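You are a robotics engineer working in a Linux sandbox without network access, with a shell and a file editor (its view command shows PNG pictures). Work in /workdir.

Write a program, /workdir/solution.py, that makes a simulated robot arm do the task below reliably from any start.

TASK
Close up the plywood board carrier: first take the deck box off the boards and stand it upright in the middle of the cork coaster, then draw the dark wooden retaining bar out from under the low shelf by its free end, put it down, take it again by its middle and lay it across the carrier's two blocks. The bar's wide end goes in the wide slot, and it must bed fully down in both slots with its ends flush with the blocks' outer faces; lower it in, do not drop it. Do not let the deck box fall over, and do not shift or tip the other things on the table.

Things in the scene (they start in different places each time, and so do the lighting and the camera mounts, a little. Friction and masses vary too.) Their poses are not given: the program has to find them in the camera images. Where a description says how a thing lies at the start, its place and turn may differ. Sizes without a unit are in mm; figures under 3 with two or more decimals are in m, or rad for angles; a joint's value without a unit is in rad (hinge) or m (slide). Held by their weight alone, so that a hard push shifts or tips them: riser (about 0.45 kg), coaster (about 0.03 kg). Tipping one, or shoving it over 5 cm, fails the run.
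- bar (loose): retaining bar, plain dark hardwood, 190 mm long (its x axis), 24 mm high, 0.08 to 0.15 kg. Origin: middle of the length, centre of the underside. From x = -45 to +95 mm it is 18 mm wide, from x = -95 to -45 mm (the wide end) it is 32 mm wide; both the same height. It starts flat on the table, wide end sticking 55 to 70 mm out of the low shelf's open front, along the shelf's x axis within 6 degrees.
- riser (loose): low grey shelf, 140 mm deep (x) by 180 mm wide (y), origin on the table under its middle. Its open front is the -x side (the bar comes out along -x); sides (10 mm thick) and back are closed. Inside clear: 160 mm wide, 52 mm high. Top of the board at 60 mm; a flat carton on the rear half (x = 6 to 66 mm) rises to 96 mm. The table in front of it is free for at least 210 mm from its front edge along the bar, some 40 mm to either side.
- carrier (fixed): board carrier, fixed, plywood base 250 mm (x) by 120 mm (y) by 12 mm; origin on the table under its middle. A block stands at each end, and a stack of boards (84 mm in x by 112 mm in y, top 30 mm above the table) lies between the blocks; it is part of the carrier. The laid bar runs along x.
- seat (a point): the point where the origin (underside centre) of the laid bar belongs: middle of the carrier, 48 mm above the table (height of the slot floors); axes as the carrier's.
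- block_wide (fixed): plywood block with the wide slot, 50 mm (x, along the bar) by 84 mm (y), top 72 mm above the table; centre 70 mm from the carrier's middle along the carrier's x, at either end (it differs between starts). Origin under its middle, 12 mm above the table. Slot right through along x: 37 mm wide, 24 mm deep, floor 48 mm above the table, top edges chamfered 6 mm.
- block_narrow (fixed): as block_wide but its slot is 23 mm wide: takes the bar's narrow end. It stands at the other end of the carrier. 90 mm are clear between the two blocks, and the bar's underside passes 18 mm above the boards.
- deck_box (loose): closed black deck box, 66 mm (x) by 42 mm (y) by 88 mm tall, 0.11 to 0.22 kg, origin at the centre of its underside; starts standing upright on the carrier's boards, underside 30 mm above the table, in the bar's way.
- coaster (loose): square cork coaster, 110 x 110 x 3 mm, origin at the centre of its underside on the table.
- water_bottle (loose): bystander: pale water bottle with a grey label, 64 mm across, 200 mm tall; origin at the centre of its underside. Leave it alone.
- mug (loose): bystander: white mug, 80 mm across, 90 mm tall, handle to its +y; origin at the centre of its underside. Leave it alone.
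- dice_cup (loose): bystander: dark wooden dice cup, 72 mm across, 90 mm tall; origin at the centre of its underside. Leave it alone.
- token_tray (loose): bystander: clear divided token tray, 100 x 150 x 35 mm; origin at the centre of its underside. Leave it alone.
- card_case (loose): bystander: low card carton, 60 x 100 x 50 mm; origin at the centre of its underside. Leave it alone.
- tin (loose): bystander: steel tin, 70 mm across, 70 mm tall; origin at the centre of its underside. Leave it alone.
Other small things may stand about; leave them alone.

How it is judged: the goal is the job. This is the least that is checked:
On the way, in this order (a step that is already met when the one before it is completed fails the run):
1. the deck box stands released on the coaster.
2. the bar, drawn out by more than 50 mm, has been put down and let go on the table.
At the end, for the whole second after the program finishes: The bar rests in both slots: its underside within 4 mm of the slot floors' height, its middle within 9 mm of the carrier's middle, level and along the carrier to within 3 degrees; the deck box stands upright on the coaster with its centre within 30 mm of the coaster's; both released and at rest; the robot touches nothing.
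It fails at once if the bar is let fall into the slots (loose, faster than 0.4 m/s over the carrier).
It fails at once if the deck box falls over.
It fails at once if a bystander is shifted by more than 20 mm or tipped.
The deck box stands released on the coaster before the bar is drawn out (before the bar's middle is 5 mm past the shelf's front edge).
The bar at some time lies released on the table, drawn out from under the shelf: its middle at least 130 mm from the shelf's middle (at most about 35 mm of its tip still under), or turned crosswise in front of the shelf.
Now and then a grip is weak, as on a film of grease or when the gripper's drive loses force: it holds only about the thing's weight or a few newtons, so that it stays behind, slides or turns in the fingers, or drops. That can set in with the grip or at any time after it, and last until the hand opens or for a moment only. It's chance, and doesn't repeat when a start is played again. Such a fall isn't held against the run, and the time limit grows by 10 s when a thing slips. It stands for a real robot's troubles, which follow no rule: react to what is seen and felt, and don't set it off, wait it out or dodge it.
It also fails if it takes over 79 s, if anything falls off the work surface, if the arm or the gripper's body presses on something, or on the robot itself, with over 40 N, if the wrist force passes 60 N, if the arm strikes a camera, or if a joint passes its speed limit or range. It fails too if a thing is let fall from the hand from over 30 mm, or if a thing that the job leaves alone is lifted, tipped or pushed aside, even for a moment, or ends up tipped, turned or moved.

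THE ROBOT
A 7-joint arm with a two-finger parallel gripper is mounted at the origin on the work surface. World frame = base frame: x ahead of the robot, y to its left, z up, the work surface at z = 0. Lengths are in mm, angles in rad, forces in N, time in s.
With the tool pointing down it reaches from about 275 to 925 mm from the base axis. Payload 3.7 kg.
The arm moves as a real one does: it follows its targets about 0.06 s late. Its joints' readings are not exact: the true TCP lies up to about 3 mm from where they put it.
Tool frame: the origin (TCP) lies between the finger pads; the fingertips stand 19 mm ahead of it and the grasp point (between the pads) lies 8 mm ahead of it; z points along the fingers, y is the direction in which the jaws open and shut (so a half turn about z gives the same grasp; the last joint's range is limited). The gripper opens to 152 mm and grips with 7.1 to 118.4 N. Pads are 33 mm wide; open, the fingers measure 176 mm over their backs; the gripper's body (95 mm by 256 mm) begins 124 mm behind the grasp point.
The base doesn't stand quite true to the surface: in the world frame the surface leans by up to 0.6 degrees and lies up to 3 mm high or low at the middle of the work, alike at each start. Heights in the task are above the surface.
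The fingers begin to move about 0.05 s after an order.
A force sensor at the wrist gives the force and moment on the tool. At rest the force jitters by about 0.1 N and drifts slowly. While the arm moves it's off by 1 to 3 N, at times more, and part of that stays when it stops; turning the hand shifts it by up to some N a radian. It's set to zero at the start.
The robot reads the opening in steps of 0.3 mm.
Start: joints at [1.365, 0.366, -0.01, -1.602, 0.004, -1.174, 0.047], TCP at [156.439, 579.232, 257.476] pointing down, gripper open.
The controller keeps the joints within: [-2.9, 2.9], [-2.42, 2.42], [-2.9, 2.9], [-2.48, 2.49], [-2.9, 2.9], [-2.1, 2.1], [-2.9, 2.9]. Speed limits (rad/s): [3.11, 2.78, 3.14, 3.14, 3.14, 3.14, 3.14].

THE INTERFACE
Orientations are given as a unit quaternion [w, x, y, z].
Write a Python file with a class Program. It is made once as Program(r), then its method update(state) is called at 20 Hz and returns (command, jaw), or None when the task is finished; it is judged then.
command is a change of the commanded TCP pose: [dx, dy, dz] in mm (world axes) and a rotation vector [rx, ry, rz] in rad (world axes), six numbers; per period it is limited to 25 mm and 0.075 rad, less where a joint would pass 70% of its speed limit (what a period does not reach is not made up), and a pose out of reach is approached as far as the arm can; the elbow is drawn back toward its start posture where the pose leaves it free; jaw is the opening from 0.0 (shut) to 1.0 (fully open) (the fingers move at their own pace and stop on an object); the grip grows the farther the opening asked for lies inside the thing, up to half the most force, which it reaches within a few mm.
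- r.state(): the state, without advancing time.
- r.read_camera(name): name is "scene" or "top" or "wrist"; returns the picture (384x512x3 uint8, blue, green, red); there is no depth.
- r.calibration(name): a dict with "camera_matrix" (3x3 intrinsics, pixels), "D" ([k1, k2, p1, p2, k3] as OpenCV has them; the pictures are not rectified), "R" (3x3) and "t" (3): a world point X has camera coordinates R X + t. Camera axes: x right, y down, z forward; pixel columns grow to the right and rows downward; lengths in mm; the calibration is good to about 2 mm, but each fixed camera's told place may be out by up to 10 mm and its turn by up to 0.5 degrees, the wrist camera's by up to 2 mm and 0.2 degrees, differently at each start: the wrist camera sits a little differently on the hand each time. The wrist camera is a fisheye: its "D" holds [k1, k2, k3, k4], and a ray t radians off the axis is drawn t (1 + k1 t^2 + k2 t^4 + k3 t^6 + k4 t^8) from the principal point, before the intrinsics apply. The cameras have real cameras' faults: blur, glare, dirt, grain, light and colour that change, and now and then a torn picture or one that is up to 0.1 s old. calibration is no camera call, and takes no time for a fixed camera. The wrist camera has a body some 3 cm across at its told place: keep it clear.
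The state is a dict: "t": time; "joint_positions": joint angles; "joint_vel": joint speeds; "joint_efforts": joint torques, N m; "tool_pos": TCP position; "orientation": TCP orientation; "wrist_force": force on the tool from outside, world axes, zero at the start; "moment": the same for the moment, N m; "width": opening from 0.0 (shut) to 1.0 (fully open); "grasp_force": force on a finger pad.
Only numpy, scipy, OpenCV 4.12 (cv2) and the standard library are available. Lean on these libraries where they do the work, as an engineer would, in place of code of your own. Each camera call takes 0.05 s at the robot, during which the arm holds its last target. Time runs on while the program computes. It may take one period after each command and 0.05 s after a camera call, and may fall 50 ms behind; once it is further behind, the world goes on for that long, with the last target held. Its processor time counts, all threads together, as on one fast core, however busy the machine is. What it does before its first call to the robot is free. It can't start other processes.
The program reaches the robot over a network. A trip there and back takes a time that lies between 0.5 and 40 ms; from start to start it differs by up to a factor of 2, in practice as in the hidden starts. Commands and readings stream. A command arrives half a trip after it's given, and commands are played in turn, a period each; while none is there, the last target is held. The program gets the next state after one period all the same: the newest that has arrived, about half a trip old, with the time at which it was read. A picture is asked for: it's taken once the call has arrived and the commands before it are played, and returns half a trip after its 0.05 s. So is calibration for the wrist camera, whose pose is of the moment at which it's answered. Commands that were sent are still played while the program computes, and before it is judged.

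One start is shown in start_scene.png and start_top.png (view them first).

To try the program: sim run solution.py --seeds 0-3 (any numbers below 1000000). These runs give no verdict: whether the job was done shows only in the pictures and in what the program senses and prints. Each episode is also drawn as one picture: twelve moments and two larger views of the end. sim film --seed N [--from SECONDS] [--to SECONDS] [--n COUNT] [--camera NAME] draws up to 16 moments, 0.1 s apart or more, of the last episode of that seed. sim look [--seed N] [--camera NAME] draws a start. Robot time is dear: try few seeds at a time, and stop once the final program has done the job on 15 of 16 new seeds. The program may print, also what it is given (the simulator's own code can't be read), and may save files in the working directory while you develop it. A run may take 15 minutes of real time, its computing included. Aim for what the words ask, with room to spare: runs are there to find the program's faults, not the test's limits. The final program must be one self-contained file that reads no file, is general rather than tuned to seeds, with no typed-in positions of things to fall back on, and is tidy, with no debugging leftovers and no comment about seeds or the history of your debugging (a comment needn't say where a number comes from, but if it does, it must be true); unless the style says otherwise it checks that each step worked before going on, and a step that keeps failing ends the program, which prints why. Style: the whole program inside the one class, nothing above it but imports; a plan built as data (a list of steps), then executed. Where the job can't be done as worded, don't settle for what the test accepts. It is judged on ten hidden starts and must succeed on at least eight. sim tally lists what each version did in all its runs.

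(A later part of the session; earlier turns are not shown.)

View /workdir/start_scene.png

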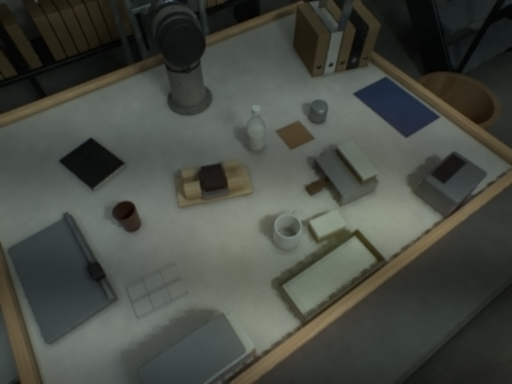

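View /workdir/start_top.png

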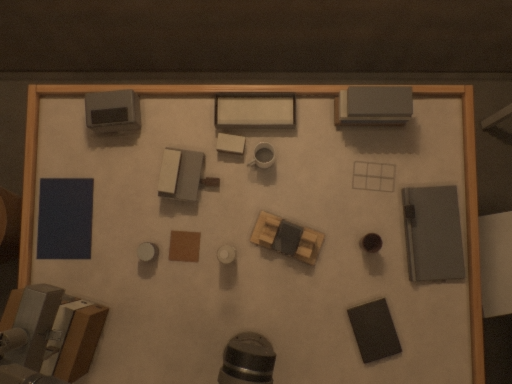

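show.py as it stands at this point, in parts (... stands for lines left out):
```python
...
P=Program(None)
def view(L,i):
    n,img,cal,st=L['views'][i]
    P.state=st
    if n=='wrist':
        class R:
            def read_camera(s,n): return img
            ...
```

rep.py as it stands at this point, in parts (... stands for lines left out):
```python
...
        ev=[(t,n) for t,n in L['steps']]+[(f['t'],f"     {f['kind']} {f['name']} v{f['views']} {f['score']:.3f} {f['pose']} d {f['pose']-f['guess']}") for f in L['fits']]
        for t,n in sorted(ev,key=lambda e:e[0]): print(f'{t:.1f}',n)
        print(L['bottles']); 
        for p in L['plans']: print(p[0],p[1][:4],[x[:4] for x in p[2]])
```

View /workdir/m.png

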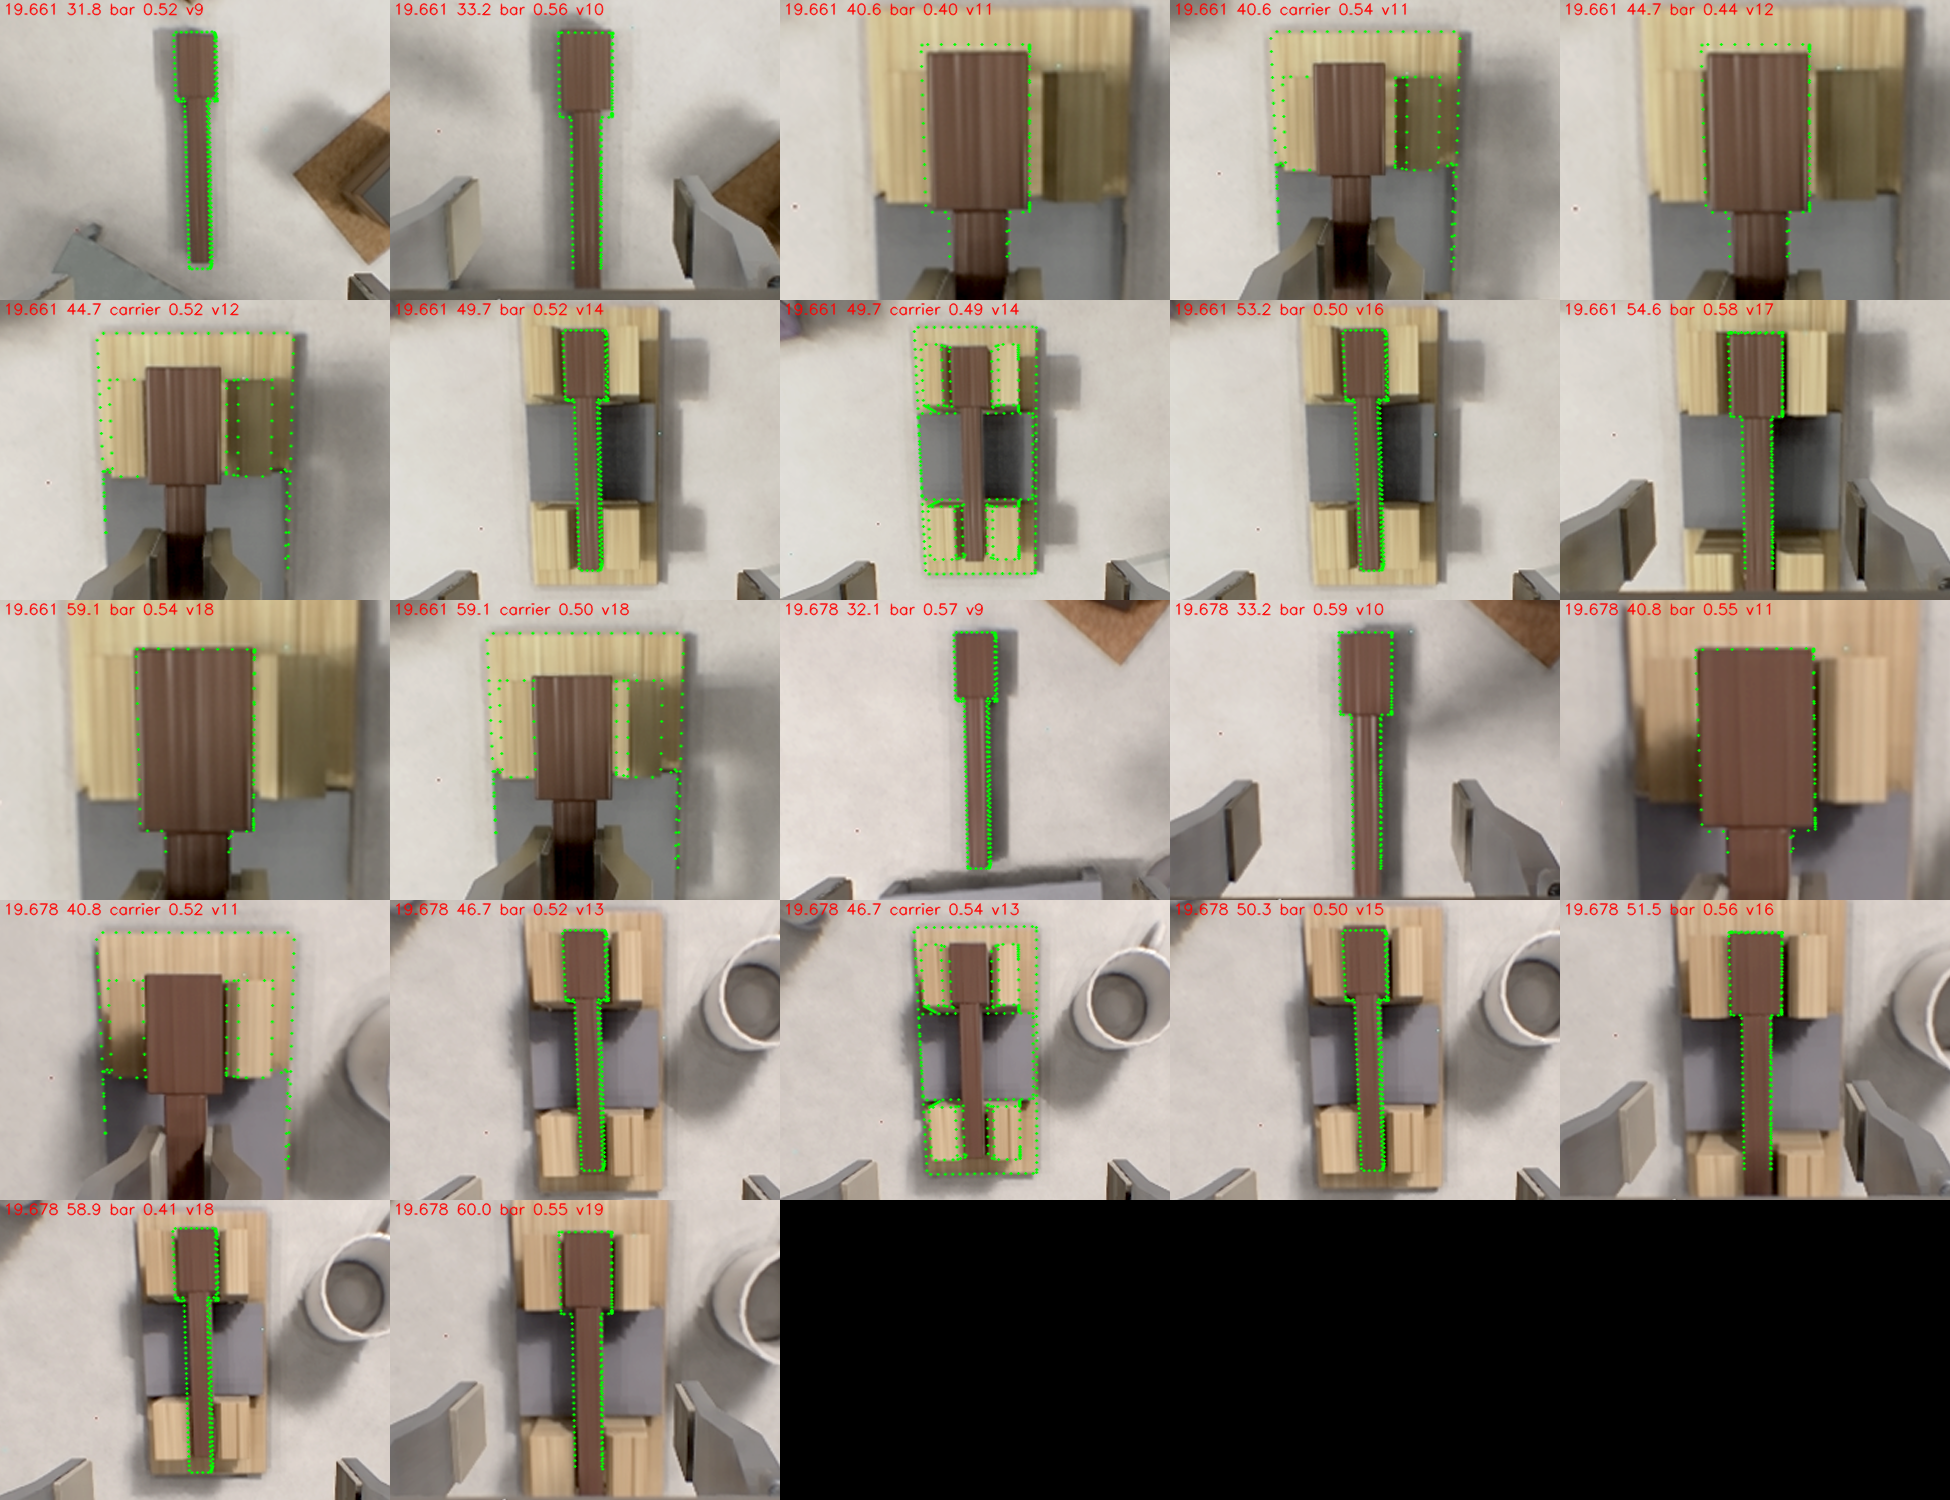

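```bash
cd /workdir; cat > e2.py <<'E'
exec(open('ed.py').read())
rep("    CAMERA_OFFSET = (74, -15, 0)\n","")
rep("    CARRY_HEIGHT = 105        # of a carried thing's underside: passes over all but the bottle\n",
"""    CARRY_HEIGHT = 60         # of a carried thing's underside, over open table
    CLUTTER_HEIGHT = 95       # assumed for whatever is seen but not recognised
    LIGHT_GRIP = 10           # N
""")
rep("self.clutter = None   # plan picture of the distance to the nearest unknown thing\n        self.held = None\n        self.state = self.target = None",
"self.clutter = None   # plan picture of the distance to the nearest unknown thing\n        self.trail = []       # where the thing last taken has been since, if the hand held it\n        self.held = None\n        self.state = self.target = self.mount = None")
rep('''            self.target = self.hand()
''','''            self.target = self.hand()
            cal = self.r.calibration("wrist")
            turn = np.transpose(cal["R"])
            self.mount = self.to_local(self.target, -turn @ cal["t"]), self.axes(self.target).T @ turn
''')
sub("        self.plan = [","        self.commands",'''        self.plan = [
            ("survey the table", self.survey, "survey the table"),
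            ("find the box", self.find_box, "find the box"),
            ("take the box", self.take_box, "find the box"),
            ("stand the box on the coaster", self.stand_box, "find the box"),
            ("check the box", self.check_box, "find the box"),
            ("find the bar's end", self.find_bar_end, "find the bar's end"),
            ("take the bar's end", self.take_bar_end, "find the bar's end"),
            ("draw the bar out", self.draw_bar, "find the bar's end"),
            ("check the draw", self.check_draw, "find the bar's end"),
            ("find the bar", self.find_bar, "find the bar"),
            ("take the bar's middle", self.take_bar_middle, "find the bar"),
            ("lay the bar", self.lay_bar, "find the bar"),
            ("check the bar", self.check_bar, "find the bar"),
        ]
''')
rep('''        yield from self.look_at(carrier, yaw)
''','''        yield from self.look_at(carrier, yaw, aside=100 * np.sign(self.target[1] - carrier[1]))
''')
sub("    def find_box(","    # ---------------------------------------------------------------- handling",'''    def find_box(self):
        if self.views:
            self.screen(["carrier"])
            score, box = self.fit("box", self.views, self.poses["box"], 36, np.pi / 2, keep=3)
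        else:
            yield from self.look_twice(self.poses["box"])
            score, box = self.locate_box()
        self.require(score > 0.3, "the box is not in sight")
        self.poses["box"] = box

    def take_box(self):
        grip = self.choose_grip(self.poses["box"], self.BOX_GRIP)
        self.opening = 120
        yield from self.travel(grip + self.pose(0, 0, 75))
        self.take_picture()
        if not self.trail:
            self.measure_carrier()
        self.screen(["carrier"])
        _, box = self.fit("box", self.views, self.poses["box"], 21, np.pi / 2, keep=3)
        score, self.poses["box"] = self.refine("box", self.views[-1:], box)
        self.require(score > 0.3, "the box is not in sight")
        exact = self.grip_pose(self.poses["box"], self.BOX_GRIP, grip[3])
        if np.linalg.norm((exact - grip)[:2]) > 8 or abs(exact[3] - grip[3]) > 0.15:
            exact = self.choose_grip(self.poses["box"], self.BOX_GRIP)
            yield from self.move([exact + self.pose(0, 0, 75)])
        yield from self.move_jaws(80, 300)
        yield from self.grasp("box", exact, 42)

    def stand_box(self):
        coaster = self.poses["coaster"]
        options = [self.pose(*coaster[:2], coaster[2] + 3 - self.held.offset[2], self.target[3] + turn)
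                   for turn in self.span(np.pi / 2, 0.1)]
        goal = min(options, key=lambda hand: abs(hand[3] - self.target[3]) + 100 * (not self.wrist_allows(hand))
                   + 0.2 * max(0, 35 - self.body_gap(hand[None])[0]))
        self.require(self.body_gap(goal[None])[0] > 5, "the bottle stands too near the coaster")
        yield from self.carry(goal, self.CARRY_HEIGHT)
        sag, _ = self.see_held()
        touched = yield from self.set_down(goal + self.pose(0, 0, sag), margin=5 if sag == 0 else 9)
        if touched and abs(self.hand()[2] - goal[2]) < 6:
            coaster[2] += self.hand()[2] - goal[2]
        yield from self.release(76, coaster[2] + 3)

    def check_box(self):
        yield from self.look_twice(self.poses["box"], then=self.poses["bar"])
        score, box = self.fit("box", self.views, self.poses["box"], 15, 0.2)
        if score < 0.35 or np.linalg.norm((box - self.poses["coaster"])[:2]) > 15:
            raise self.Setback("the box does not stand in the middle of the coaster")
        self.poses["box"], self.trail = box, []
        self.poses["shelf"][2] = self.poses["bar"][2] = self.poses["coaster"][2]

    def find_bar_end(self):
        if not self.views:
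            yield from self.look_twice(self.poses["bar"])
        score, shelf = self.fit("shelf", self.views, self.poses["shelf"], 15, 0.08)
        self.require(score > 0.2, "the shelf is not in sight")
        self.poses["shelf"] = shelf
        self.locate_bar()

    def take_bar_end(self):
        yield from self.take_bar(self.END_GRIP, 32)

    def draw_bar(self):
        path = self.plan_draw()
        level, lift = self.hand()[2], self.pose(0, 0, 7)
        yield from self.move([self.target + lift], speed=50, settle=False)
        yield from self.move([hand + lift for hand in path], speed=110, turn_speed=0.6, settle=False)
        yield from self.wait(0.15)
        self.held.light = True
        yield from self.descend(np.r_[self.target[:2], level, self.target[3:]], creep=7, speed=20)
        yield from self.release(56, self.poses["coaster"][2])

    def check_draw(self):
        yield from self.look_twice(self.poses["bar"])
        self.locate_bar()
        self.require(self.under_shelf(self.poses["bar"]) < 0, "the bar is still under the shelf")

    def find_bar(self):
        if not self.views:
            yield from self.look_twice(self.poses["bar"])
            self.locate_bar()

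    def take_bar_middle(self):
        yield from self.take_bar(self.MIDDLE_GRIP, 18)

    def take_bar(self, point, width):
        grip = self.choose_grip(self.poses["bar"], point)
        self.opening = 90
        yield from self.travel(np.r_[grip[:2], max(130, grip[2] + 60), grip[3:]])
        self.take_picture()
        self.screen(["shelf", "box", "carrier"])
        score, self.poses["bar"] = self.fit("bar", self.views[-1:], self.poses["bar"], 9, 0.05)
        self.require(score > 0.25, "the bar is not in sight")
        yield from self.move_jaws(width + 26, 300)
        yield from self.grasp("bar", self.grip_pose(self.poses["bar"], point, grip[3]), width)

    def lay_bar(self):
        carrier = self.poses["carrier"]
        goal = self.hand_for(carrier + self.pose(0, 0, self.SEAT))
        self.require(self.body_gap(goal[None])[0] > 5, "the bottle stands too near the carrier")
        yield from self.carry(goal, 102)
        yield from self.settle()

        # Bar and carrier are measured in one picture, so the camera's own errors cancel.
        sag, bar = self.see_held()
        view = self.views[-1]
        view.screens = {"bar": bar}
        _, seen = self.refine("carrier", [view], carrier, free=(0, 1))
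        goal[:2] = (view.hand + seen - bar)[:2]
        goal[2] += sag
        yield from self.set_down(goal, margin=4, speed=35)
        if self.hand()[2] > goal[2] + 13:
            self.held.refusals += 1
            if self.held.refusals == 2:
                carrier[3] += np.pi      # the slots must be the other way round
            raise self.Setback("the bar has not gone into the slots")
        yield from self.release(50, carrier[2] + self.SEAT)

    def check_bar(self):
        carrier = self.poses["carrier"]
        self.opening = 60
        yield from self.move([self.target + self.pose(0, 0, 60)], speed=200, settle=False)
        self.opening = 130
        yield from self.look_at(carrier, self.target[3], height=200)
        self.screen(["carrier"])
        score, bar = self.fit("bar", self.views, carrier + self.pose(0, 0, self.SEAT), 18, 0.15)
        self.screen([])
        self.views[0].screens = {"bar": bar}
        _, carrier = self.refine("carrier", self.views, carrier)
        along, across, _ = self.to_local(carrier, bar[:3])
        self.poses["bar"] = bar
        self.require(score > 0.3 and abs(along) < 5 and abs(across) < 4.5 and abs(self.wrap(bar[3] - carrier[3])) < 0.05,
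                     "the bar does not lie flush in both slots")

    def locate_box(self):
        """The box near where it was last known, standing on the table or on the carrier's boards."""
        self.screen(["carrier", "shelf"])
        guess = self.poses["box"]
        levels = [self.poses["coaster"][2] + 1]
        if self.gap_to_thing(complex(*guess[:2]), "carrier", slice(1)) < 30:
            levels.append(self.poses["carrier"][2] + 30)
        return max((self.fit("box", self.views, self.pose(*guess[:2], level, guess[3]), 60, np.pi / 2, keep=2)
                    for level in levels), key=lambda fit: fit[0])

    def locate_bar(self):
        """The bar near where it was last known or anywhere along the way it came; on the table or the carrier."""
        self.screen(["shelf", "box", "carrier"])
        table, carrier = self.poses["coaster"][2], self.poses["carrier"][2]
        fits = []
        for guess in [self.poses["bar"], *self.trail[::-1][:5]]:
            levels = [table]
            if self.gap_to_thing(complex(*guess[:2]), "carrier", slice(1)) < 30:
                levels += [carrier + self.SEAT, carrier + 72]
            fits += [self.fit("bar", self.views, self.pose(*guess[:2], level, guess[3]), 27, 0.25) for level in levels]
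            score, bar = max(fits, key=lambda fit: fit[0])
            if score > 0.45:
                break
        self.require(score > 0.25, "the bar is not in sight")
        self.poses["bar"] = bar

''')
sub("        self.views = []\n        yield from self.move_jaws(width + 4, 70)","    def held_pose",'''        self.views = []
        for _ in range(3):
            yield from self.move_jaws(width + 5, 70)
            yield from self.move_jaws(width - 8, 40)
            yield from self.wait(0.2)
            self.require(abs(self.width() - width) < 4, f"the jaws shut to {self.width():.0f} mm instead of {width}")
            if self.state["grasp_force"] > 30:
                break
            print(f"{self.state['t']:.1f} s: the grip is weak; gripping again")
            self.opening = width + 5
            yield from self.wait(0.25)
        hand, thing = self.hand(), self.poses[name]
        self.trail = [thing]
        self.held = SimpleNamespace(name=name, width=self.width(), source=hand, light=False, refusals=0,
                                    offset=self.to_local(hand, thing[:3]) * (1, 0, 1),
                                    yaw=np.pi * round((thing[3] - hand[3]) / np.pi))

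''')
sub("    def held_pose","    def hand_for",'''    def held_pose(self, hand=None):
        hand = self.hand() if hand is None else hand
        return self.pose(*self.to_world(hand, self.held.offset), hand[3] + self.held.yaw)

    def see_held(self):
        """How far the held thing has slid down in the fingers (0 if not clearly), and its pose as seen."""
        self.views = []
        view = self.take_picture()
        name, expected = self.held.name, self.held_pose(view.hand)
        shifts = self.grid(self.span(12, 2), [-1, 1])
        rough = [self.search(name, [view], expected - self.pose(0, 0, drop), shifts, [0])[0]
                 for drop in range(0, 40 if name == "box" else 20, 4)]
        score, seen = self.refine(name, [view], max(rough, key=lambda fit: fit[0])[1], free=(0, 1, 2))
        sag = expected[2] - seen[2]
        if sag < 6:
            sag = 0
            score, seen = self.refine(name, [view], np.r_[seen[:2], expected[2:]], free=(0, 1))
        return (sag, seen) if score > 0.2 else (0, expected)

''')
sub("    def carry(","    def back_off",'''    def carry(self, goal, hover):
        """Lift the held thing, check the grip and bring it above `goal`, its underside at least `hover` high."""
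        if self.held.light:
            self.held.light, self.opening = False, self.held.width - 8
        path = self.plan_carry(goal, hover)
        yield from self.move(path[:1], speed=130, settle=False)
        yield from self.wait(0.1)
        at_source = np.linalg.norm((path[0] - self.held.source)[:2]) < 10
        sag, _ = self.see_held()
        if at_source and (sag > 0 or self.state["grasp_force"] < 30):
            level = self.trail[0][2]
            yield from self.set_down(self.held.source + self.pose(0, 0, sag), margin=5)
            yield from self.release(self.held.width + 26, level)
            raise self.Setback("the grip is weak, so the thing was put back")
        yield from self.move(path[1:], speed=200, turn_speed=1.1, settle=False)
        yield from self.wait(0.2)

    def set_down(self, goal, margin, speed=120):
        """Lower the held thing until it rests, which should be within `margin` of `goal`; True if that is felt.

        The grip is light, so that a thing which meets support early slides in the fingers and is not rammed."""
        self.held.light = True
        return (yield from self.descend(goal - self.pose(0, 0, margin), 6, goal[2] + margin, speed))

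    def release(self, opening, level):
        """Let go of the held thing, which rests at the height `level`."""
        self.poses[self.held.name] = np.r_[self.held_pose()[:2], level, self.held_pose()[3:]]
        self.held, self.views = None, []
        yield from self.move_jaws(self.width() + 4, 50)
        yield from self.move_jaws(opening, 150)
        yield from self.wait(0.1)

''')
sub("        if self.held and self.width() < self.held.width - 5:","    def wait(",'''        if self.held:
            self.watch_grip()

    def watch_grip(self):
        held = self.held
        if self.width() < held.width - 4:
            self.poses[held.name], self.held = self.trail[-1].copy(), None
            raise self.Setback(f"the {held.name} has slipped out of the fingers")
        if np.linalg.norm((self.held_pose() - self.trail[-1])[:2]) > 30:
            self.trail.append(self.held_pose())
        if held.light:
            change = np.clip(0.004 * (self.state["grasp_force"] - self.LIGHT_GRIP), -0.04, 0.04)
            self.opening = np.clip(self.opening + change, held.width - 0.4, held.width + 0.5)

''')
rep("; notices when the held thing has left the fingers","")
rep("np.subtract((0, aside, 0), self.CAMERA_OFFSET)), yaw))","(0, aside, 0) - self.mount[0] * (1, 1, 0)), yaw))")
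rep("aside=0 if then is not None else 40","aside=0 if then is not None else 45")
rep("aside=-40","aside=-45")
sub("    def plan_carry(","    def plan_draw",'''    def height_map(self):
        """Plan picture of how high things stand, widened by a safety margin; the held thing is left out."""
        places = (self.plan_points() @ [1, 1j]).reshape(self.PLAN_SIZE)
        layers = [(self.clutter < 14) * self.CLUTTER_HEIGHT]
        layers += [(abs(places - complex(*bottle)) < 60) * self.BOTTLE[-1][0] for bottle in self.bottles]
        for name, solid, top in (("carrier", 0, 72), ("shelf", 3, 96), ("box", 0, 91)):
            if name != self.held.name:
                layers.append((self.gap_to_thing(places, name, slice(solid, solid + 1)) < 16) * top)
        return np.max(layers, 0)

    def plan_carry(self, goal, hover):
        """Waypoints from above the hand to above `goal` that keep the held thing low and over open table."""
        start, end = self.target * self.pose(1, 1, 0, 1), goal * self.pose(1, 1, 0, 1)
        across = self.pose(start[1] - end[1], end[0] - start[0]) / (np.linalg.norm((end - start)[:2]) + 100)
        share, aside, turned = self.grid([0.25, 0.5, 0.75], self.span(300, 25), [0.1, 0.5, 0.9]).T[..., None]
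        via = start + share * (end - start) + aside * across
        via[:, 3:4] = start[3] + turned * (end[3] - start[3])
        tracks = np.concatenate([np.linspace(start, via, 20, False, axis=1), np.linspace(via, end, 21, axis=1)], 1)

        length, width = (95, 16) if self.held.name == "bar" else (33, 21)
        footprint = np.r_[self.grid(np.linspace(-length, length, 9) + self.held.offset[0], [-width, width]),
                          self.grid([-17, 17], [-width - 12, width + 12])] @ [1, 1j]
        points = tracks[..., :1] + 1j * tracks[..., 1:2] + np.exp(1j * tracks[..., 3:4]) * footprint
        below = self.read_plan(self.height_map(), points, order=0).max(2)
        heights = np.maximum(below + 12, self.CARRY_HEIGHT)
        heights[:, -1] = np.maximum(heights[:, -1], hover)
        legs = np.diff(tracks, axis=1, prepend=tracks[:, :1])
        strides = np.maximum(np.linalg.norm(legs[..., :2], axis=2), 180 * abs(legs[..., 3]))
        run = np.cumsum(strides, 1)
        ramps = 0.6 * np.maximum(0, abs(run[:, :, None] - run[:, None]) - 20)
        heights = (heights[:, None] - ramps).max(2)
        tracks[..., 2] = heights - self.held.offset[2]

        radius = np.linalg.norm(tracks[..., :2], axis=2)
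        cost = (strides * (1 + (heights - self.CARRY_HEIGHT) / 60 + 1.5 * (below > 0))).sum(1)
        cost += 40 * np.maximum(0, 25 - self.body_gap(tracks).min(1))
        cost += 20 * (np.maximum(0, self.REACH[0] + 60 - radius) + np.maximum(0, radius - self.REACH[1] + 100)).max(1)
        return list(tracks[cost.argmin()])

''')
sub("    def gap_to_clutter(","    def bottle_gap",'''    def read_plan(self, plan, points, order=1):
        cells = [(points.real - self.PLAN_ORIGIN[0]) / self.CELL, (points.imag - self.PLAN_ORIGIN[1]) / self.CELL]
        return ndimage.map_coordinates(plan, cells, order=order, mode="nearest")

''')
rep("self.gap_to_clutter(both)","self.read_plan(self.clutter, both)")
rep('''        for side in (1, -1):
            corners''','''        turn = np.transpose(cal["R"]) @ self.mount[1].T
        view.hand = np.r_[view.eye - turn @ self.mount[0], Rotation.from_matrix(turn).as_euler("ZYX")]
        for side in (1, -1):
            corners''')
rep("self.to_world(self.hand(), corners)","self.to_world(view.hand, corners)")
rep('''        self.poses["coaster"][2] = self.poses["carrier"][2]
''','''        self.poses["coaster"][2] = self.poses["carrier"][2]
        self.poses["box"][2] = self.poses["carrier"][2] + 30
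''')
save()
s=open('devtail.py').read()
s=s.replace("{_tm.time():.3f}.pkl","{_tm.time():.6f}.pkl").replace("or (self.held and abs(state['wrist_force']).max() > 30)","or self._nv != len(self.L['views']) or abs(state['wrist_force']).max() > 30").replace("            self.L.update(","            self._nv = len(self.L['views'])\n            self.L.update(").replace("self._depth = 0\n","self._depth = 0; self._nv = 0\n").replace("clutter=self.clutter)","clutter=None if self.clutter is None else np.float16(self.clutter), mount=self.mount)")
open('devtail.py','w').write(s)
s=open('show.py').read()
s=s.replace("    P.state=st\n","    P.state=st; P.mount=L['mount']\n")
open('show.py','w').write(s)
s=open('rep.py').read()
s=s.replace("[x[:4] for x in p[2]]","[x[:4].round().tolist() for x in p[2][::5 if len(p[2])>3 else 1]]")
open('rep.py','w').write(s)
E
python3 e2.py; sh go.sh 2-5; for k in -4 -3 -2 -1; do python3 rep.py $k; done
```

```text
seed 2: stopped at 79.00 s: out of time (79.0 s, 1.52 s of it while the program computed)
  peaks (forces smoothed over 0.04 s; joint_speed as a share of its limit): {'wrist_N': 17.63, 'joint_speed': 0.48}
  printed:
    /workdir/runs/1799224850.163270.pkl
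    41.2 s: could not lay the bar: the grip is weak, so the thing was put back
    55.1 s: could not lay the bar: the grip is weak, so the thing was put back
    69.0 s: could not lay the bar: the grip is weak, so the thing was put back
seed 3: stopped at 79.00 s: out of time (79.0 s, 1.65 s of it while the program computed)
  peaks (forces smoothed over 0.04 s; joint_speed as a share of its limit): {'wrist_N': 12.96, 'joint_speed': 0.3}
  printed:
    /workdir/runs/1799224850.163264.pkl
    25.1 s: the grip is weak; gripping again
    36.5 s: the grip is weak; gripping again
    42.3 s: could not lay the bar: the grip is weak, so the thing was put back
    55.5 s: could not lay the bar: the grip is weak, so the thing was put back
    68.7 s: could not lay the bar: the grip is weak, so the thing was put back
    76.8 s: the grip is weak; gripping again
seed 4: ran (62.43 s, 1.79 s of it while the program computed)
  peaks (forces smoothed over 0.04 s; joint_speed as a share of its limit): {'wrist_N': 10.33, 'joint_speed': 0.46}
  printed:
    /workdir/runs/1799224850.163527.pkl
    16.5 s: could not stand the box on the coaster: the grip is weak, so the thing was put back
    38.9 s: the grip is weak; gripping again
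    Done at 61.0 s.
seed 5: stopped at 79.00 s: out of time (79.0 s, 2.57 s of it while the program computed)
  peaks (forces smoothed over 0.04 s; joint_speed as a share of its limit): {'wrist_N': 17.38, 'joint_speed': 0.29}
  printed:
    /workdir/runs/1799224850.163274.pkl
    11.9 s: the grip is weak; gripping again
    16.9 s: could not stand the box on the coaster: the grip is weak, so the thing was put back
    29.1 s: could not stand the box on the coaster: the grip is weak, so the thing was put back
    49.8 s: the grip is weak; gripping again
    66.2 s: could not lay the bar: the grip is weak, so the thing was put back
    78.7 s: could not lay the bar: the grip is weak, so the thing was put back
seed 2 drawn, picture: /workdir/pics/film_26_2.png
seed 3 drawn, picture: /workdir/pics/film_26_3.png
seed 4 drawn, picture: /workdir/pics/film_26_4.png
seed 5 drawn, picture: /workdir/pics/film_26_5.png
4 run
0.0 survey the table
6.6 find the box
6.6 take the box
6.6      fit coaster v[2, 3] 0.715 [507.92 124.43   0.     1.29   0.     0.  ] d [ 0.02  7.5   0.   -0.    0.    0.  ]
6.6      fit carrier v[2, 3] 0.405 [ 603.37 -135.35    0.      1.58    0.      0.  ] d [-1.26  7.51  0.   -0.01  0.    0.  ]
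6.6      fit box v[2, 3] 0.626 [ 611.12 -128.66   30.      1.94    0.      0.  ] d [7.75 6.68 0.   0.36 0.   0.  ]
9.1      refine carrier v[2, 3, 4] 0.439 [ 603.49 -135.03    0.49    1.59    0.      0.  ] d [0.12 0.32 0.49 0.   0.   0.  ]
9.1      refine carrier v[2, 3, 4] 0.493 [ 603.56 -135.07    0.62    4.73    0.      0.  ] d [0.19 0.28 0.62 0.   0.   0.  ]
9.1      fit box v[2, 3, 4] 0.588 [ 611.38 -128.8    30.62    1.95    0.      0.  ] d [ 0.26 -0.13  0.    0.01  0.    0.  ]
9.1      refine box v[4] 0.564 [ 611.62 -128.72   30.62    1.95    0.      0.  ] d [0.24 0.08 0.   0.   0.   0.  ]
11.8 stand the box on the coaster
12.6      refine box v[5] 0.650 [ 612.07 -125.95   82.95    1.95    0.      0.  ] d [-0.66 -0.06  0.76  0.    0.    0.  ]
12.6      refine box v[5] 0.639 [ 612.08 -126.56   86.19    1.95    0.      0.  ] d [ 0.01 -0.61  0.    0.    0.    0.  ]
14.7      refine box v[6] 0.674 [509.09 125.96  58.37   1.65   0.     0.  ] d [-0.73 -0.35  5.3   0.    0.    0.  ]
14.7      refine box v[6] 0.670 [509.02 125.81  61.07   1.65   0.     0.  ] d [-0.08 -0.14  0.    0.    0.    0.  ]
17.3 check the box
20.7 find the bar's end
20.7 take the bar's end
20.7      fit box v[7, 8] 0.618 [508.29 124.96   4.8    1.65   0.     0.  ] d [ 0.37  0.11  0.   -0.    0.    0.  ]
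20.7      fit shelf v[7, 8] 0.607 [470.89 462.28   1.8    2.04   0.     0.  ] d [2.07 0.99 0.   0.   0.   0.  ]
20.7      fit bar v[7, 8] 0.571 [492.79 423.95   1.8    1.99   0.     0.  ] d [ 3.71 12.69  0.   -0.05  0.    0.  ]
22.3      fit bar v[9] 0.495 [492.57 425.1    1.8    1.99   0.     0.  ] d [-0.22  1.14  0.   -0.    0.    0.  ]
25.9 draw the bar out
29.0 check the draw
32.4 find the bar
32.4 take the bar's middle
32.4      fit bar v[10, 11] 0.570 [555.74 306.04   1.8    1.99   0.     0.  ] d [-0.16  0.4   0.    0.    0.    0.  ]
33.6      fit bar v[12] 0.594 [555.82 305.15   1.8    1.99   0.     0.  ] d [ 0.08 -0.9   0.   -0.    0.    0.  ]
37.3 lay the bar
38.5      refine bar v[13] 0.751 [557.74 306.95  98.74   1.99   0.     0.  ] d [ 0.41 -0.93  0.34  0.    0.    0.  ]
43.2 find the bar
46.5 take the bar's middle
46.5      fit bar v[14, 15] 0.565 [557.67 306.03   1.8    1.99   0.     0.  ] d [1.   0.81 0.   0.   0.   0.  ]
47.8      fit bar v[16] 0.597 [557.78 304.98   1.8    1.99   0.     0.  ] d [ 0.11 -1.05  0.   -0.    0.    0.  ]
50.6 lay the bar
51.8      refine bar v[17] 0.736 [558.54 309.56  96.27   1.99   0.     0.  ] d [ 0.15 -0.26  1.71  0.    0.    0.  ]
56.4 find the bar
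59.6 take the bar's middle
59.6      fit bar v[18, 19] 0.565 [558.17 305.35   1.8    1.98   0.     0.  ] d [ 1.18  1.26  0.   -0.    0.    0.  ]
60.8      fit bar v[20] 0.595 [558.28 304.51   1.8    1.98   0.     0.  ] d [ 0.11 -0.84  0.   -0.    0.    0.  ]
63.7 lay the bar
64.8      refine bar v[21] 0.751 [560.25 306.35  99.05   1.98   0.     0.  ] d [ 0.17 -0.43  0.44  0.    0.    0.  ]
69.5 find the bar
72.7 take the bar's middle
72.7      fit bar v[22, 23] 0.566 [558.01 305.39   1.8    1.98   0.     0.  ] d [ 0.76  1.4   0.   -0.    0.    0.  ]
74.0      fit bar v[24] 0.596 [558.12 304.48   1.8    1.98   0.     0.  ] d [ 0.11 -0.91  0.   -0.    0.    0.  ]
77.7 lay the bar
78.8      refine bar v[25] 0.751 [559.27 307.72  98.28   1.98   0.     0.  ] d [-0.1   0.25 -0.15  0.    0.    0.  ]
[array([435.38,  19.51])]
carry [ 611.72 -128.28  100.24   -1.19] [[612.0, -128.0, 154.0, -1.0], [601.0, -77.0, 154.0, -1.0], [590.0, -27.0, 154.0, -1.0], [579.0, 24.0, 154.0, -1.0], [568.0, 75.0, 141.0, -1.0], [553.0, 87.0, 130.0, -1.0], [538.0, 100.0, 130.0, -1.0], [523.0, 112.0, 130.0, -1.0], [508.0, 124.0, 130.0, -1.0]]
draw [523.53 356.02  28.67  -1.16] [[544.0, 310.0, 29.0, -1.0], [584.0, 237.0, 29.0, -1.0]]
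carry [561.25 294.3   28.67  -1.15] [[561.0, 294.0, 136.0, -1.0], [572.0, 243.0, 135.0, -1.0], [582.0, 191.0, 120.0, -0.0], [592.0, 139.0, 131.0, -0.0], [602.0, 88.0, 131.0, 0.0], [603.0, 35.0, 135.0, 1.0], [603.0, -18.0, 135.0, 1.0], [603.0, -71.0, 124.0, 1.0], [603.0, -123.0, 130.0, 2.0]]
carry [562.56 295.42  28.6   -1.16] [[563.0, 295.0, 133.0, -1.0], [573.0, 244.0, 132.0, -1.0], [583.0, 192.0, 118.0, -0.0], [593.0, 140.0, 128.0, -0.0], [603.0, 88.0, 128.0, 0.0], [603.0, 35.0, 132.0, 1.0], [603.0, -17.0, 132.0, 1.0], [603.0, -70.0, 122.0, 1.0], [603.0, -123.0, 127.0, 2.0]]
carry [563.02 294.8   28.61  -1.16] [[563.0, 295.0, 133.0, -1.0], [573.0, 243.0, 132.0, -1.0], [583.0, 191.0, 118.0, -0.0], [593.0, 139.0, 128.0, -0.0], [603.0, 87.0, 128.0, 0.0], [603.0, 34.0, 132.0, 1.0], [603.0, -18.0, 132.0, 1.0], [603.0, -71.0, 122.0, 1.0], [603.0, -124.0, 127.0, 2.0]]
carry [562.83 294.77  28.6   -1.16] [[563.0, 295.0, 136.0, -1.0], [573.0, 243.0, 135.0, -1.0], [583.0, 191.0, 120.0, -0.0], [593.0, 139.0, 131.0, -0.0], [603.0, 87.0, 131.0, 0.0], [603.0, 34.0, 135.0, 1.0], [603.0, -19.0, 135.0, 1.0], [603.0, -72.0, 124.0, 1.0], [603.0, -124.0, 130.0, 2.0]]
0.0 survey the table
6.6 find the box
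6.6 take the box
6.6      fit coaster v[2, 3] 0.641 [441.89 194.45   0.     1.33   0.     0.  ] d [-12.34  -7.18   0.    -0.     0.     0.  ]
6.6      fit carrier v[2, 3] 0.405 [ 417.69 -242.54    0.      1.29    0.      0.  ] d [-13.8   -5.45   0.    -0.01   0.     0.  ]
6.6      fit box v[2, 3] 0.438 [ 402.69 -238.62   30.      1.13    0.      0.  ] d [-15.     3.92   0.    -0.16   0.     0.  ]
8.8      refine carrier v[2, 3, 4] 0.441 [ 417.79 -243.48   -2.3     1.29    0.      0.  ] d [ 0.1  -0.94 -2.3  -0.    0.    0.  ]
8.8      refine carrier v[2, 3, 4] 0.404 [ 417.82 -243.49   -2.45    4.43    0.      0.  ] d [ 0.13 -0.95 -2.45  0.    0.    0.  ]
8.8      fit box v[2, 3, 4] 0.471 [ 402.97 -239.69   27.7     1.12    0.      0.  ] d [ 0.28 -1.07  0.   -0.01  0.    0.  ]
8.8      refine box v[4] 0.555 [ 403.24 -240.26   27.7     1.13    0.      0.  ] d [ 0.27 -0.57  0.    0.01  0.    0.  ]
11.8 stand the box on the coaster
12.5      refine box v[5] 0.412 [ 402.94 -241.64   86.3     1.13    0.      0.  ] d [1.09 0.68 4.47 0.   0.   0.  ]
12.5      refine box v[5] 0.412 [ 402.88 -241.67   85.83    1.13    0.      0.  ] d [-0.06 -0.04  0.    0.    0.    0.  ]
15.8      refine box v[6] 0.595 [441.7  195.72  59.33   1.13   0.     0.  ] d [1.4  0.9  6.85 0.   0.   0.  ]
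15.8      refine box v[6] 0.592 [441.8  195.83  60.48   1.13   0.     0.  ] d [0.1  0.11 0.   0.   0.   0.  ]
18.3 check the box
21.6 find the bar's end
21.6 take the bar's end
21.6      fit box v[7, 8] 0.585 [442.58 193.18   2.61   1.13   0.     0.  ] d [ 0.73 -0.78  0.   -0.    0.    0.  ]
21.6      fit shelf v[7, 8] 0.563 [617.46 365.37  -0.39   1.47   0.     0.  ] d [ 3.83 -0.72  0.    0.    0.    0.  ]
21.6      fit bar v[7, 8] 0.361 [604.38 328.7   -0.39   1.4    0.     0.  ] d [ 6.29  0.4   0.   -0.07  0.    0.  ]
23.2      fit bar v[9] 0.412 [601.55 321.04  -0.39   1.4    0.     0.  ] d [-2.83 -7.66  0.    0.    0.    0.  ]
25.9 draw the bar out
28.9 check the draw
31.8 find the bar
31.8 take the bar's middle
31.8      fit bar v[10, 11] 0.552 [590.35 195.87  -0.39   1.38   0.     0.  ] d [ 2.86  6.28  0.   -0.01  0.    0.  ]
33.3      fit bar v[12] 0.607 [589.7  195.71  -0.39   1.39   0.     0.  ] d [-0.65 -0.16  0.    0.01  0.    0.  ]
36.2 lay the bar
37.3      refine bar v[13] 0.657 [590.67 199.93 102.37   1.39   0.     0.  ] d [0.69 0.22 4.   0.   0.   0.  ]
42.1 find the bar
45.8 take the bar's middle
45.8      fit bar v[14, 15] 0.555 [588.89 196.25  -0.39   1.39   0.     0.  ] d [ 0.86 -0.05  0.   -0.    0.    0.  ]
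47.3      fit bar v[16] 0.607 [588.24 196.05  -0.39   1.39   0.     0.  ] d [-0.64 -0.2   0.    0.    0.    0.  ]
50.1 lay the bar
51.3      refine bar v[17] 0.657 [588.96 200.2  101.37   1.39   0.     0.  ] d [0.45 0.01 2.98 0.   0.   0.  ]
56.0 find the bar
59.6 take the bar's middle
59.6      fit bar v[18, 19] 0.554 [587.52 197.28  -0.39   1.38   0.     0.  ] d [ 1.08 -0.02  0.   -0.    0.    0.  ]
61.2      fit bar v[20] 0.606 [586.86 197.19  -0.39   1.39   0.     0.  ] d [-0.66 -0.09  0.    0.    0.    0.  ]
64.0 lay the bar
65.2      refine bar v[21] 0.655 [587.55 201.14 100.62   1.39   0.     0.  ] d [ 0.42 -0.12  2.23  0.    0.    0.  ]
69.9 find the bar
73.6 take the bar's middle
73.6      fit bar v[22, 23] 0.556 [585.74 197.82  -0.39   1.39   0.     0.  ] d [ 0.67 -0.52  0.    0.    0.    0.  ]
75.2      fit bar v[24] 0.610 [585.2  197.7   -0.39   1.39   0.     0.  ] d [-0.54 -0.12  0.    0.    0.    0.  ]
78.0 lay the bar
[array([418.93,   9.68])]
carry [ 403.56 -239.8    97.39    1.13] [[404.0, -240.0, 154.0, 1.0], [444.0, -189.0, 154.0, 1.0], [484.0, -137.0, 154.0, 1.0], [524.0, -86.0, 154.0, 1.0], [565.0, -35.0, 130.0, 1.0], [534.0, 22.0, 130.0, 1.0], [503.0, 80.0, 130.0, 1.0], [473.0, 137.0, 130.0, 1.0], [442.0, 194.0, 130.0, 1.0]]
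draw [588.57 247.36  26.53   1.4 ] [[580.0, 198.0, 27.0, 1.0], [573.0, 115.0, 27.0, 1.0]]
carry [587.92 185.55  26.57   1.39] [[588.0, 186.0, 133.0, 1.0], [594.0, 88.0, 121.0, 1.0], [600.0, -10.0, 85.0, 1.0], [606.0, -107.0, 85.0, 1.0], [612.0, -205.0, 85.0, 1.0], [562.0, -217.0, 103.0, 1.0], [513.0, -230.0, 109.0, 1.0], [464.0, -242.0, 109.0, 1.0], [415.0, -254.0, 127.0, 1.0]]
carry [586.41 186.05  26.56   1.39] [[586.0, 186.0, 133.0, 1.0], [593.0, 88.0, 109.0, 1.0], [599.0, -9.0, 85.0, 1.0], [605.0, -107.0, 85.0, 1.0], [611.0, -204.0, 85.0, 1.0], [562.0, -217.0, 103.0, 1.0], [513.0, -229.0, 109.0, 1.0], [464.0, -242.0, 109.0, 1.0], [415.0, -254.0, 127.0, 1.0]]
carry [585.   187.11  26.55   1.39] [[585.0, 187.0, 133.0, 1.0], [592.0, 89.0, 109.0, 1.0], [598.0, -8.0, 85.0, 1.0], [605.0, -106.0, 85.0, 1.0], [611.0, -203.0, 85.0, 1.0], [562.0, -216.0, 103.0, 1.0], [513.0, -229.0, 109.0, 1.0], [464.0, -242.0, 109.0, 1.0], [415.0, -254.0, 127.0, 1.0]]
carry [583.41 187.53  26.54   1.39] [[583.0, 188.0, 133.0, 1.0], [590.0, 90.0, 121.0, 1.0], [597.0, -8.0, 85.0, 1.0], [604.0, -105.0, 85.0, 1.0], [611.0, -203.0, 85.0, 1.0], [562.0, -216.0, 103.0, 1.0], [513.0, -229.0, 109.0, 1.0], [464.0, -241.0, 109.0, 1.0], [415.0, -254.0, 127.0, 1.0]]
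0.0 survey the table
6.6 find the box
6.6 take the box
6.6      fit coaster v[2, 3] 0.706 [486.48 141.17   0.     0.22   0.     0.  ] d [ 2.29 -2.91  0.    0.    0.    0.  ]
6.6      fit carrier v[2, 3] 0.484 [ 523.31 -114.98    0.      1.36    0.      0.  ] d [ 2.32 -3.03  0.    0.01  0.    0.  ]
6.6      fit box v[2, 3] 0.628 [ 508.91 -115.55   30.      1.54    0.      0.  ] d [-14.4   -0.57   0.     0.18   0.     0.  ]
9.2      refine carrier v[2, 3, 4] 0.520 [ 522.67 -115.45   -1.81    1.35    0.      0.  ] d [-0.65 -0.46 -1.81 -0.01  0.    0.  ]
9.2      refine carrier v[2, 3, 4] 0.459 [ 522.6  -115.56   -1.53    4.49    0.      0.  ] d [-0.71 -0.58 -1.53 -0.01  0.    0.  ]
9.2      fit box v[2, 3, 4] 0.551 [ 507.7  -116.65   28.19    1.56    0.      0.  ] d [-1.21 -1.1   0.    0.02  0.    0.  ]
9.2      refine box v[4] 0.680 [ 505.88 -116.98   28.19    1.55    0.      0.  ] d [-1.83 -0.33  0.   -0.    0.    0.  ]
12.8 stand the box on the coaster
13.5      refine box v[5] 0.670 [ 507.23 -114.05   79.6     1.56    0.      0.  ] d [ 0.92  0.56 -6.54  0.    0.    0.  ]
17.8 find the box
20.8 take the box
20.8      fit box v[6, 7] 0.474 [ 506.95 -115.59   -0.81    1.56    0.      0.  ] d [1.28 1.   0.   0.   0.   0.  ]
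20.8      fit box v[6, 7] 0.642 [ 505.74 -115.52   28.19    1.58    0.      0.  ] d [0.07 1.07 0.   0.02 0.   0.  ]
22.2      fit box v[6, 7, 8] 0.644 [ 505.68 -115.8    28.19    1.57    0.      0.  ] d [-0.06 -0.28  0.   -0.01  0.    0.  ]
22.2      refine box v[8] 0.648 [ 505.49 -115.61   28.19    1.57    0.      0.  ] d [-0.19  0.19  0.   -0.    0.    0.  ]
25.0 stand the box on the coaster
25.8      refine box v[9] 0.658 [ 507.2  -115.42   80.12    1.57    0.      0.  ] d [ 0.97 -0.54  1.71  0.    0.    0.  ]
30.0 find the box
32.8 take the box
32.8      fit box v[10, 11] 0.440 [ 505.52 -115.95   -0.81    1.57    0.      0.  ] d [ 1.2  -0.39  0.    0.    0.    0.  ]
32.8      fit box v[10, 11] 0.632 [ 504.42 -116.73   28.19    1.57    0.      0.  ] d [ 0.09 -1.17  0.    0.01  0.    0.  ]
34.2      fit box v[10, 11, 12] 0.624 [ 504.57 -116.14   28.19    1.57    0.      0.  ] d [ 0.15  0.59  0.   -0.    0.    0.  ]
34.2      refine box v[12] 0.630 [ 504.68 -115.55   28.19    1.57    0.      0.  ] d [ 0.11  0.59  0.   -0.    0.    0.  ]
36.9 stand the box on the coaster
37.7      refine box v[13] 0.676 [ 506.4  -114.95   85.2     1.57    0.      0.  ] d [ 0.8   1.52 -1.17  0.    0.    0.  ]
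37.7      refine box v[13] 0.674 [ 506.27 -115.2    86.37    1.57    0.      0.  ] d [-0.14 -0.25  0.    0.    0.    0.  ]
39.7      refine box v[14] 0.773 [487.68 141.83  61.73   1.28   0.     0.  ] d [ 1.06  0.18 -0.9   0.    0.    0.  ]
39.7      refine box v[14] 0.771 [487.73 141.76  62.63   1.28   0.     0.  ] d [ 0.05 -0.07  0.    0.    0.    0.  ]
42.7 check the box
45.9 find the bar's end
45.9 take the bar's end
45.9      fit box v[15, 16] 0.623 [484.49 139.56   0.2    1.28   0.     0.  ] d [-1.68 -0.59  0.    0.01  0.    0.  ]
45.9      fit shelf v[15, 16] 0.618 [608.75 374.07  -2.8    1.81   0.     0.  ] d [-0.04  1.08  0.   -0.03  0.    0.  ]
45.9      fit bar v[15, 16] 0.547 [622.86 332.3   -2.8    1.74   0.     0.  ] d [ 6.55  2.73  0.   -0.1   0.    0.  ]
47.1      fit bar v[17] 0.625 [624.68 332.13  -2.8    1.73   0.     0.  ] d [ 1.82 -0.17  0.   -0.02  0.    0.  ]
50.7 draw the bar out
53.6 check the draw
57.0 find the bar
57.0 take the bar's middle
57.0      fit bar v[18, 19] 0.658 [637.43 196.85  -2.8    1.73   0.     0.  ] d [-0.7  -0.21  0.    0.01  0.    0.  ]
58.3      fit bar v[20] 0.677 [637.66 196.63  -2.8    1.72   0.     0.  ] d [ 0.24 -0.22  0.   -0.01  0.    0.  ]
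61.2 lay the bar
62.3      refine bar v[21] 0.811 [638.42 200.07 100.68   1.72   0.     0.  ] d [ 1.24  0.51 -5.73  0.    0.    0.  ]
67.1 find the bar
70.5 take the bar's middle
70.5      fit bar v[22, 23] 0.660 [636.67 194.86  -2.8    1.72   0.     0.  ] d [ 0.3  -0.94  0.   -0.    0.    0.  ]
71.7      fit bar v[24] 0.678 [637.16 194.38  -2.8    1.72   0.     0.  ] d [ 0.49 -0.48  0.    0.    0.    0.  ]
74.6 lay the bar
75.4      refine bar v[25] 0.780 [638.86 196.26  50.9    1.72   0.     0.  ] d [-0.58 -0.74  4.14  0.    0.    0.  ]
[array([370.3 ,  73.03])]
carry [ 506.28 -115.76   98.02   -1.59] [[506.0, -116.0, 155.0, -2.0], [512.0, -67.0, 155.0, -2.0], [517.0, -18.0, 155.0, -2.0], [522.0, 31.0, 155.0, -2.0], [527.0, 80.0, 155.0, -2.0], [517.0, 95.0, 144.0, -2.0], [507.0, 110.0, 133.0, -2.0], [497.0, 126.0, 131.0, -2.0], [486.0, 141.0, 131.0, -2.0]]
carry [ 505.83 -115.18   97.87   -1.57] [[506.0, -115.0, 154.0, -2.0], [511.0, -66.0, 154.0, -2.0], [517.0, -18.0, 154.0, -2.0], [522.0, 31.0, 154.0, -2.0], [527.0, 80.0, 154.0, -2.0], [517.0, 95.0, 143.0, -2.0], [507.0, 110.0, 132.0, -2.0], [497.0, 126.0, 130.0, -2.0], [486.0, 141.0, 130.0, -2.0]]
carry [ 505.14 -115.15   97.99   -1.57] [[505.0, -115.0, 154.0, -2.0], [511.0, -66.0, 154.0, -2.0], [516.0, -18.0, 154.0, -2.0], [522.0, 31.0, 154.0, -2.0], [527.0, 80.0, 154.0, -2.0], [517.0, 95.0, 143.0, -2.0], [507.0, 110.0, 132.0, -2.0], [497.0, 126.0, 130.0, -2.0], [486.0, 141.0, 130.0, -2.0]]
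draw [636.69 257.53  24.2   -1.42] [[644.0, 208.0, 24.0, -1.0], [648.0, 125.0, 24.0, -1.0]]
carry [639.54 186.36  23.97  -1.42] [[640.0, 186.0, 133.0, -1.0], [643.0, 140.0, 117.0, -1.0], [646.0, 94.0, 90.0, -2.0], [649.0, 48.0, 100.0, -2.0], [652.0, 3.0, 127.0, -2.0], [619.0, -30.0, 132.0, -2.0], [586.0, -62.0, 132.0, -2.0], [553.0, -94.0, 132.0, -2.0], [520.0, -126.0, 127.0, -2.0]]
carry [639.58 182.29  24.03  -1.42] [[640.0, 182.0, 85.0, -1.0], [643.0, 137.0, 85.0, -1.0], [646.0, 91.0, 85.0, -2.0], [649.0, 46.0, 100.0, -2.0], [652.0, -0.0, 127.0, -2.0], [619.0, -32.0, 132.0, -2.0], [586.0, -64.0, 132.0, -2.0], [553.0, -95.0, 132.0, -2.0], [520.0, -127.0, 127.0, -2.0]]
0.0 survey the table
6.8 find the box
6.8 take the box
6.8      fit coaster v[2, 3] 0.621 [507.65 173.67   0.     1.48   0.     0.  ] d [ 6.44 -3.35  0.    0.01  0.    0.  ]
6.8      fit carrier v[2, 3] 0.432 [ 438.36 -268.21    0.      1.55    0.      0.  ] d [ 5.56 -0.13  0.    0.01  0.    0.  ]
6.8      fit box v[2, 3] 0.518 [ 432.55 -261.44   30.      1.55    0.      0.  ] d [-5.82  6.78  0.   -0.01  0.    0.  ]
9.5      refine carrier v[2, 3, 4] 0.475 [ 438.53 -268.7    -4.82    1.56    0.      0.  ] d [ 0.17 -0.49 -4.82  0.    0.    0.  ]
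9.5      refine carrier v[2, 3, 4] 0.528 [ 438.64 -268.66   -5.3     4.7     0.      0.  ] d [ 0.27 -0.45 -5.3   0.    0.    0.  ]
9.5      fit box v[2, 3, 4] 0.560 [ 432.3  -262.07   24.7     1.56    0.      0.  ] d [-0.25 -0.64  0.    0.02  0.    0.  ]
9.5      refine box v[4] 0.603 [ 432.18 -260.96   24.7     1.57    0.      0.  ] d [-0.12  1.12  0.    0.01  0.    0.  ]
12.3 stand the box on the coaster
13.1      refine box v[5] 0.683 [ 434.52 -259.18   79.78    1.57    0.      0.  ] d [-0.31 -0.6   1.7   0.    0.    0.  ]
17.4 find the box
20.3 take the box
20.3      fit box v[6, 7] 0.496 [ 448.1  -203.93   -4.3     3.13    0.      0.  ] d [15.41 56.65  0.    1.56  0.    0.  ]
20.3      fit box v[6, 7] 0.557 [ 432.82 -261.16   24.7     1.57    0.      0.  ] d [ 0.13 -0.59  0.    0.    0.    0.  ]
22.2      fit box v[6, 7, 8] 0.563 [ 432.83 -260.94   24.7     1.57    0.      0.  ] d [0.01 0.22 0.   0.   0.   0.  ]
22.2      refine box v[8] 0.581 [ 432.69 -260.72   24.7     1.59    0.      0.  ] d [-0.14  0.22  0.    0.01  0.    0.  ]
24.9 stand the box on the coaster
25.7      refine box v[9] 0.697 [ 434.95 -261.48   81.83    1.58    0.      0.  ] d [-0.39 -0.59  3.36  0.    0.    0.  ]
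25.7      refine box v[9] 0.676 [ 434.77 -262.05   86.47    1.58    0.      0.  ] d [-0.18 -0.57  0.    0.    0.    0.  ]
28.7      refine box v[10] 0.632 [506.71 173.4  103.98   1.59   0.     0.  ] d [-1.1  -1.73  9.92  0.    0.    0.  ]
28.7      refine box v[10] 0.632 [506.75 173.74 102.06   1.59   0.     0.  ] d [0.04 0.34 0.   0.   0.   0.  ]
31.7 check the box
34.6 find the bar's end
34.6 take the bar's end
34.6      fit box v[11, 12] 0.585 [508.17 170.98  -1.06   1.57   0.     0.  ] d [ 0.06 -1.14  0.   -0.01  0.    0.  ]
34.6      fit shelf v[11, 12] 0.470 [563.23 428.94  -4.06   1.8    0.     0.  ] d [ 2.77  1.3   0.   -0.01  0.    0.  ]
34.6      fit bar v[11, 12] 0.472 [578.07 395.37  -4.06   1.73   0.     0.  ] d [ 8.4   4.13  0.   -0.09  0.    0.  ]
36.1      fit bar v[13] 0.586 [576.18 395.18  -4.06   1.75   0.     0.  ] d [-1.89 -0.2   0.    0.02  0.    0.  ]
39.7 draw the bar out
42.8 check the draw
46.1 find the bar
46.1 take the bar's middle
46.1      fit bar v[14, 15] 0.560 [630.57 265.29  -4.06   2.21   0.     0.  ] d [0.8  0.44 0.   0.01 0.   0.  ]
47.6      fit bar v[16] 0.613 [629.93 266.13  -4.06   2.2    0.     0.  ] d [-0.65  0.84  0.   -0.01  0.    0.  ]
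50.4 lay the bar
51.5      refine bar v[17] 0.704 [632.28 268.16 105.05   2.2    0.     0.  ] d [-0.33  0.42  2.46  0.    0.    0.  ]
51.5      refine bar v[17] 0.682 [632.08 267.65 110.59   2.2    0.     0.  ] d [-0.2  -0.51  0.    0.    0.    0.  ]
55.6      refine bar v[18] 0.558 [ 438.57 -265.53   94.69    4.7     0.      0.  ] d [ 0.67  0.58 -0.13  0.    0.    0.  ]
55.6      refine carrier v[18] 0.493 [ 437.65 -268.04   -5.3     4.7     0.      0.  ] d [-0.99  0.62  0.    0.    0.    0.  ]
59.4 check the bar
61.0      fit bar v[19] 0.516 [ 439.38 -268.25   42.7     4.71    0.      0.  ] d [0.74 0.41 0.   0.01 0.   0.  ]
61.0      refine carrier v[19] 0.500 [ 436.82 -268.65   -5.3     4.7     0.      0.  ] d [-1.82  0.    0.   -0.    0.    0.  ]
[array([414.  ,  66.26])]
carry [ 432.58 -260.05   94.27   -1.57] [[433.0, -260.0, 154.0, -2.0], [477.0, -184.0, 177.0, -2.0], [521.0, -108.0, 177.0, -2.0], [565.0, -32.0, 130.0, -2.0], [609.0, 44.0, 160.0, -2.0], [584.0, 77.0, 177.0, -2.0], [558.0, 109.0, 177.0, -2.0], [533.0, 141.0, 177.0, -2.0], [508.0, 174.0, 165.0, -2.0]]
carry [ 433.08 -260.4    94.42   -1.56] [[433.0, -260.0, 154.0, -2.0], [457.0, -181.0, 154.0, -2.0], [481.0, -101.0, 154.0, -2.0], [505.0, -21.0, 169.0, -2.0], [529.0, 58.0, 177.0, -2.0], [524.0, 87.0, 177.0, -2.0], [518.0, 116.0, 177.0, -2.0], [513.0, 145.0, 177.0, -2.0], [508.0, 174.0, 171.0, -2.0]]
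draw [589.86 320.5   22.8   -1.4 ] [[598.0, 271.0, 23.0, -1.0], [675.0, 203.0, 23.0, -1.0]]
carry [637.18 257.01  22.71  -0.94] [[637.0, 257.0, 133.0, -1.0], [635.0, 221.0, 132.0, -1.0], [632.0, 185.0, 132.0, -1.0], [630.0, 149.0, 131.0, -1.0], [627.0, 113.0, 128.0, -1.0], [580.0, 21.0, 132.0, -0.0], [533.0, -72.0, 109.0, 0.0], [486.0, -164.0, 132.0, 1.0], [439.0, -257.0, 127.0, 2.0]]
```

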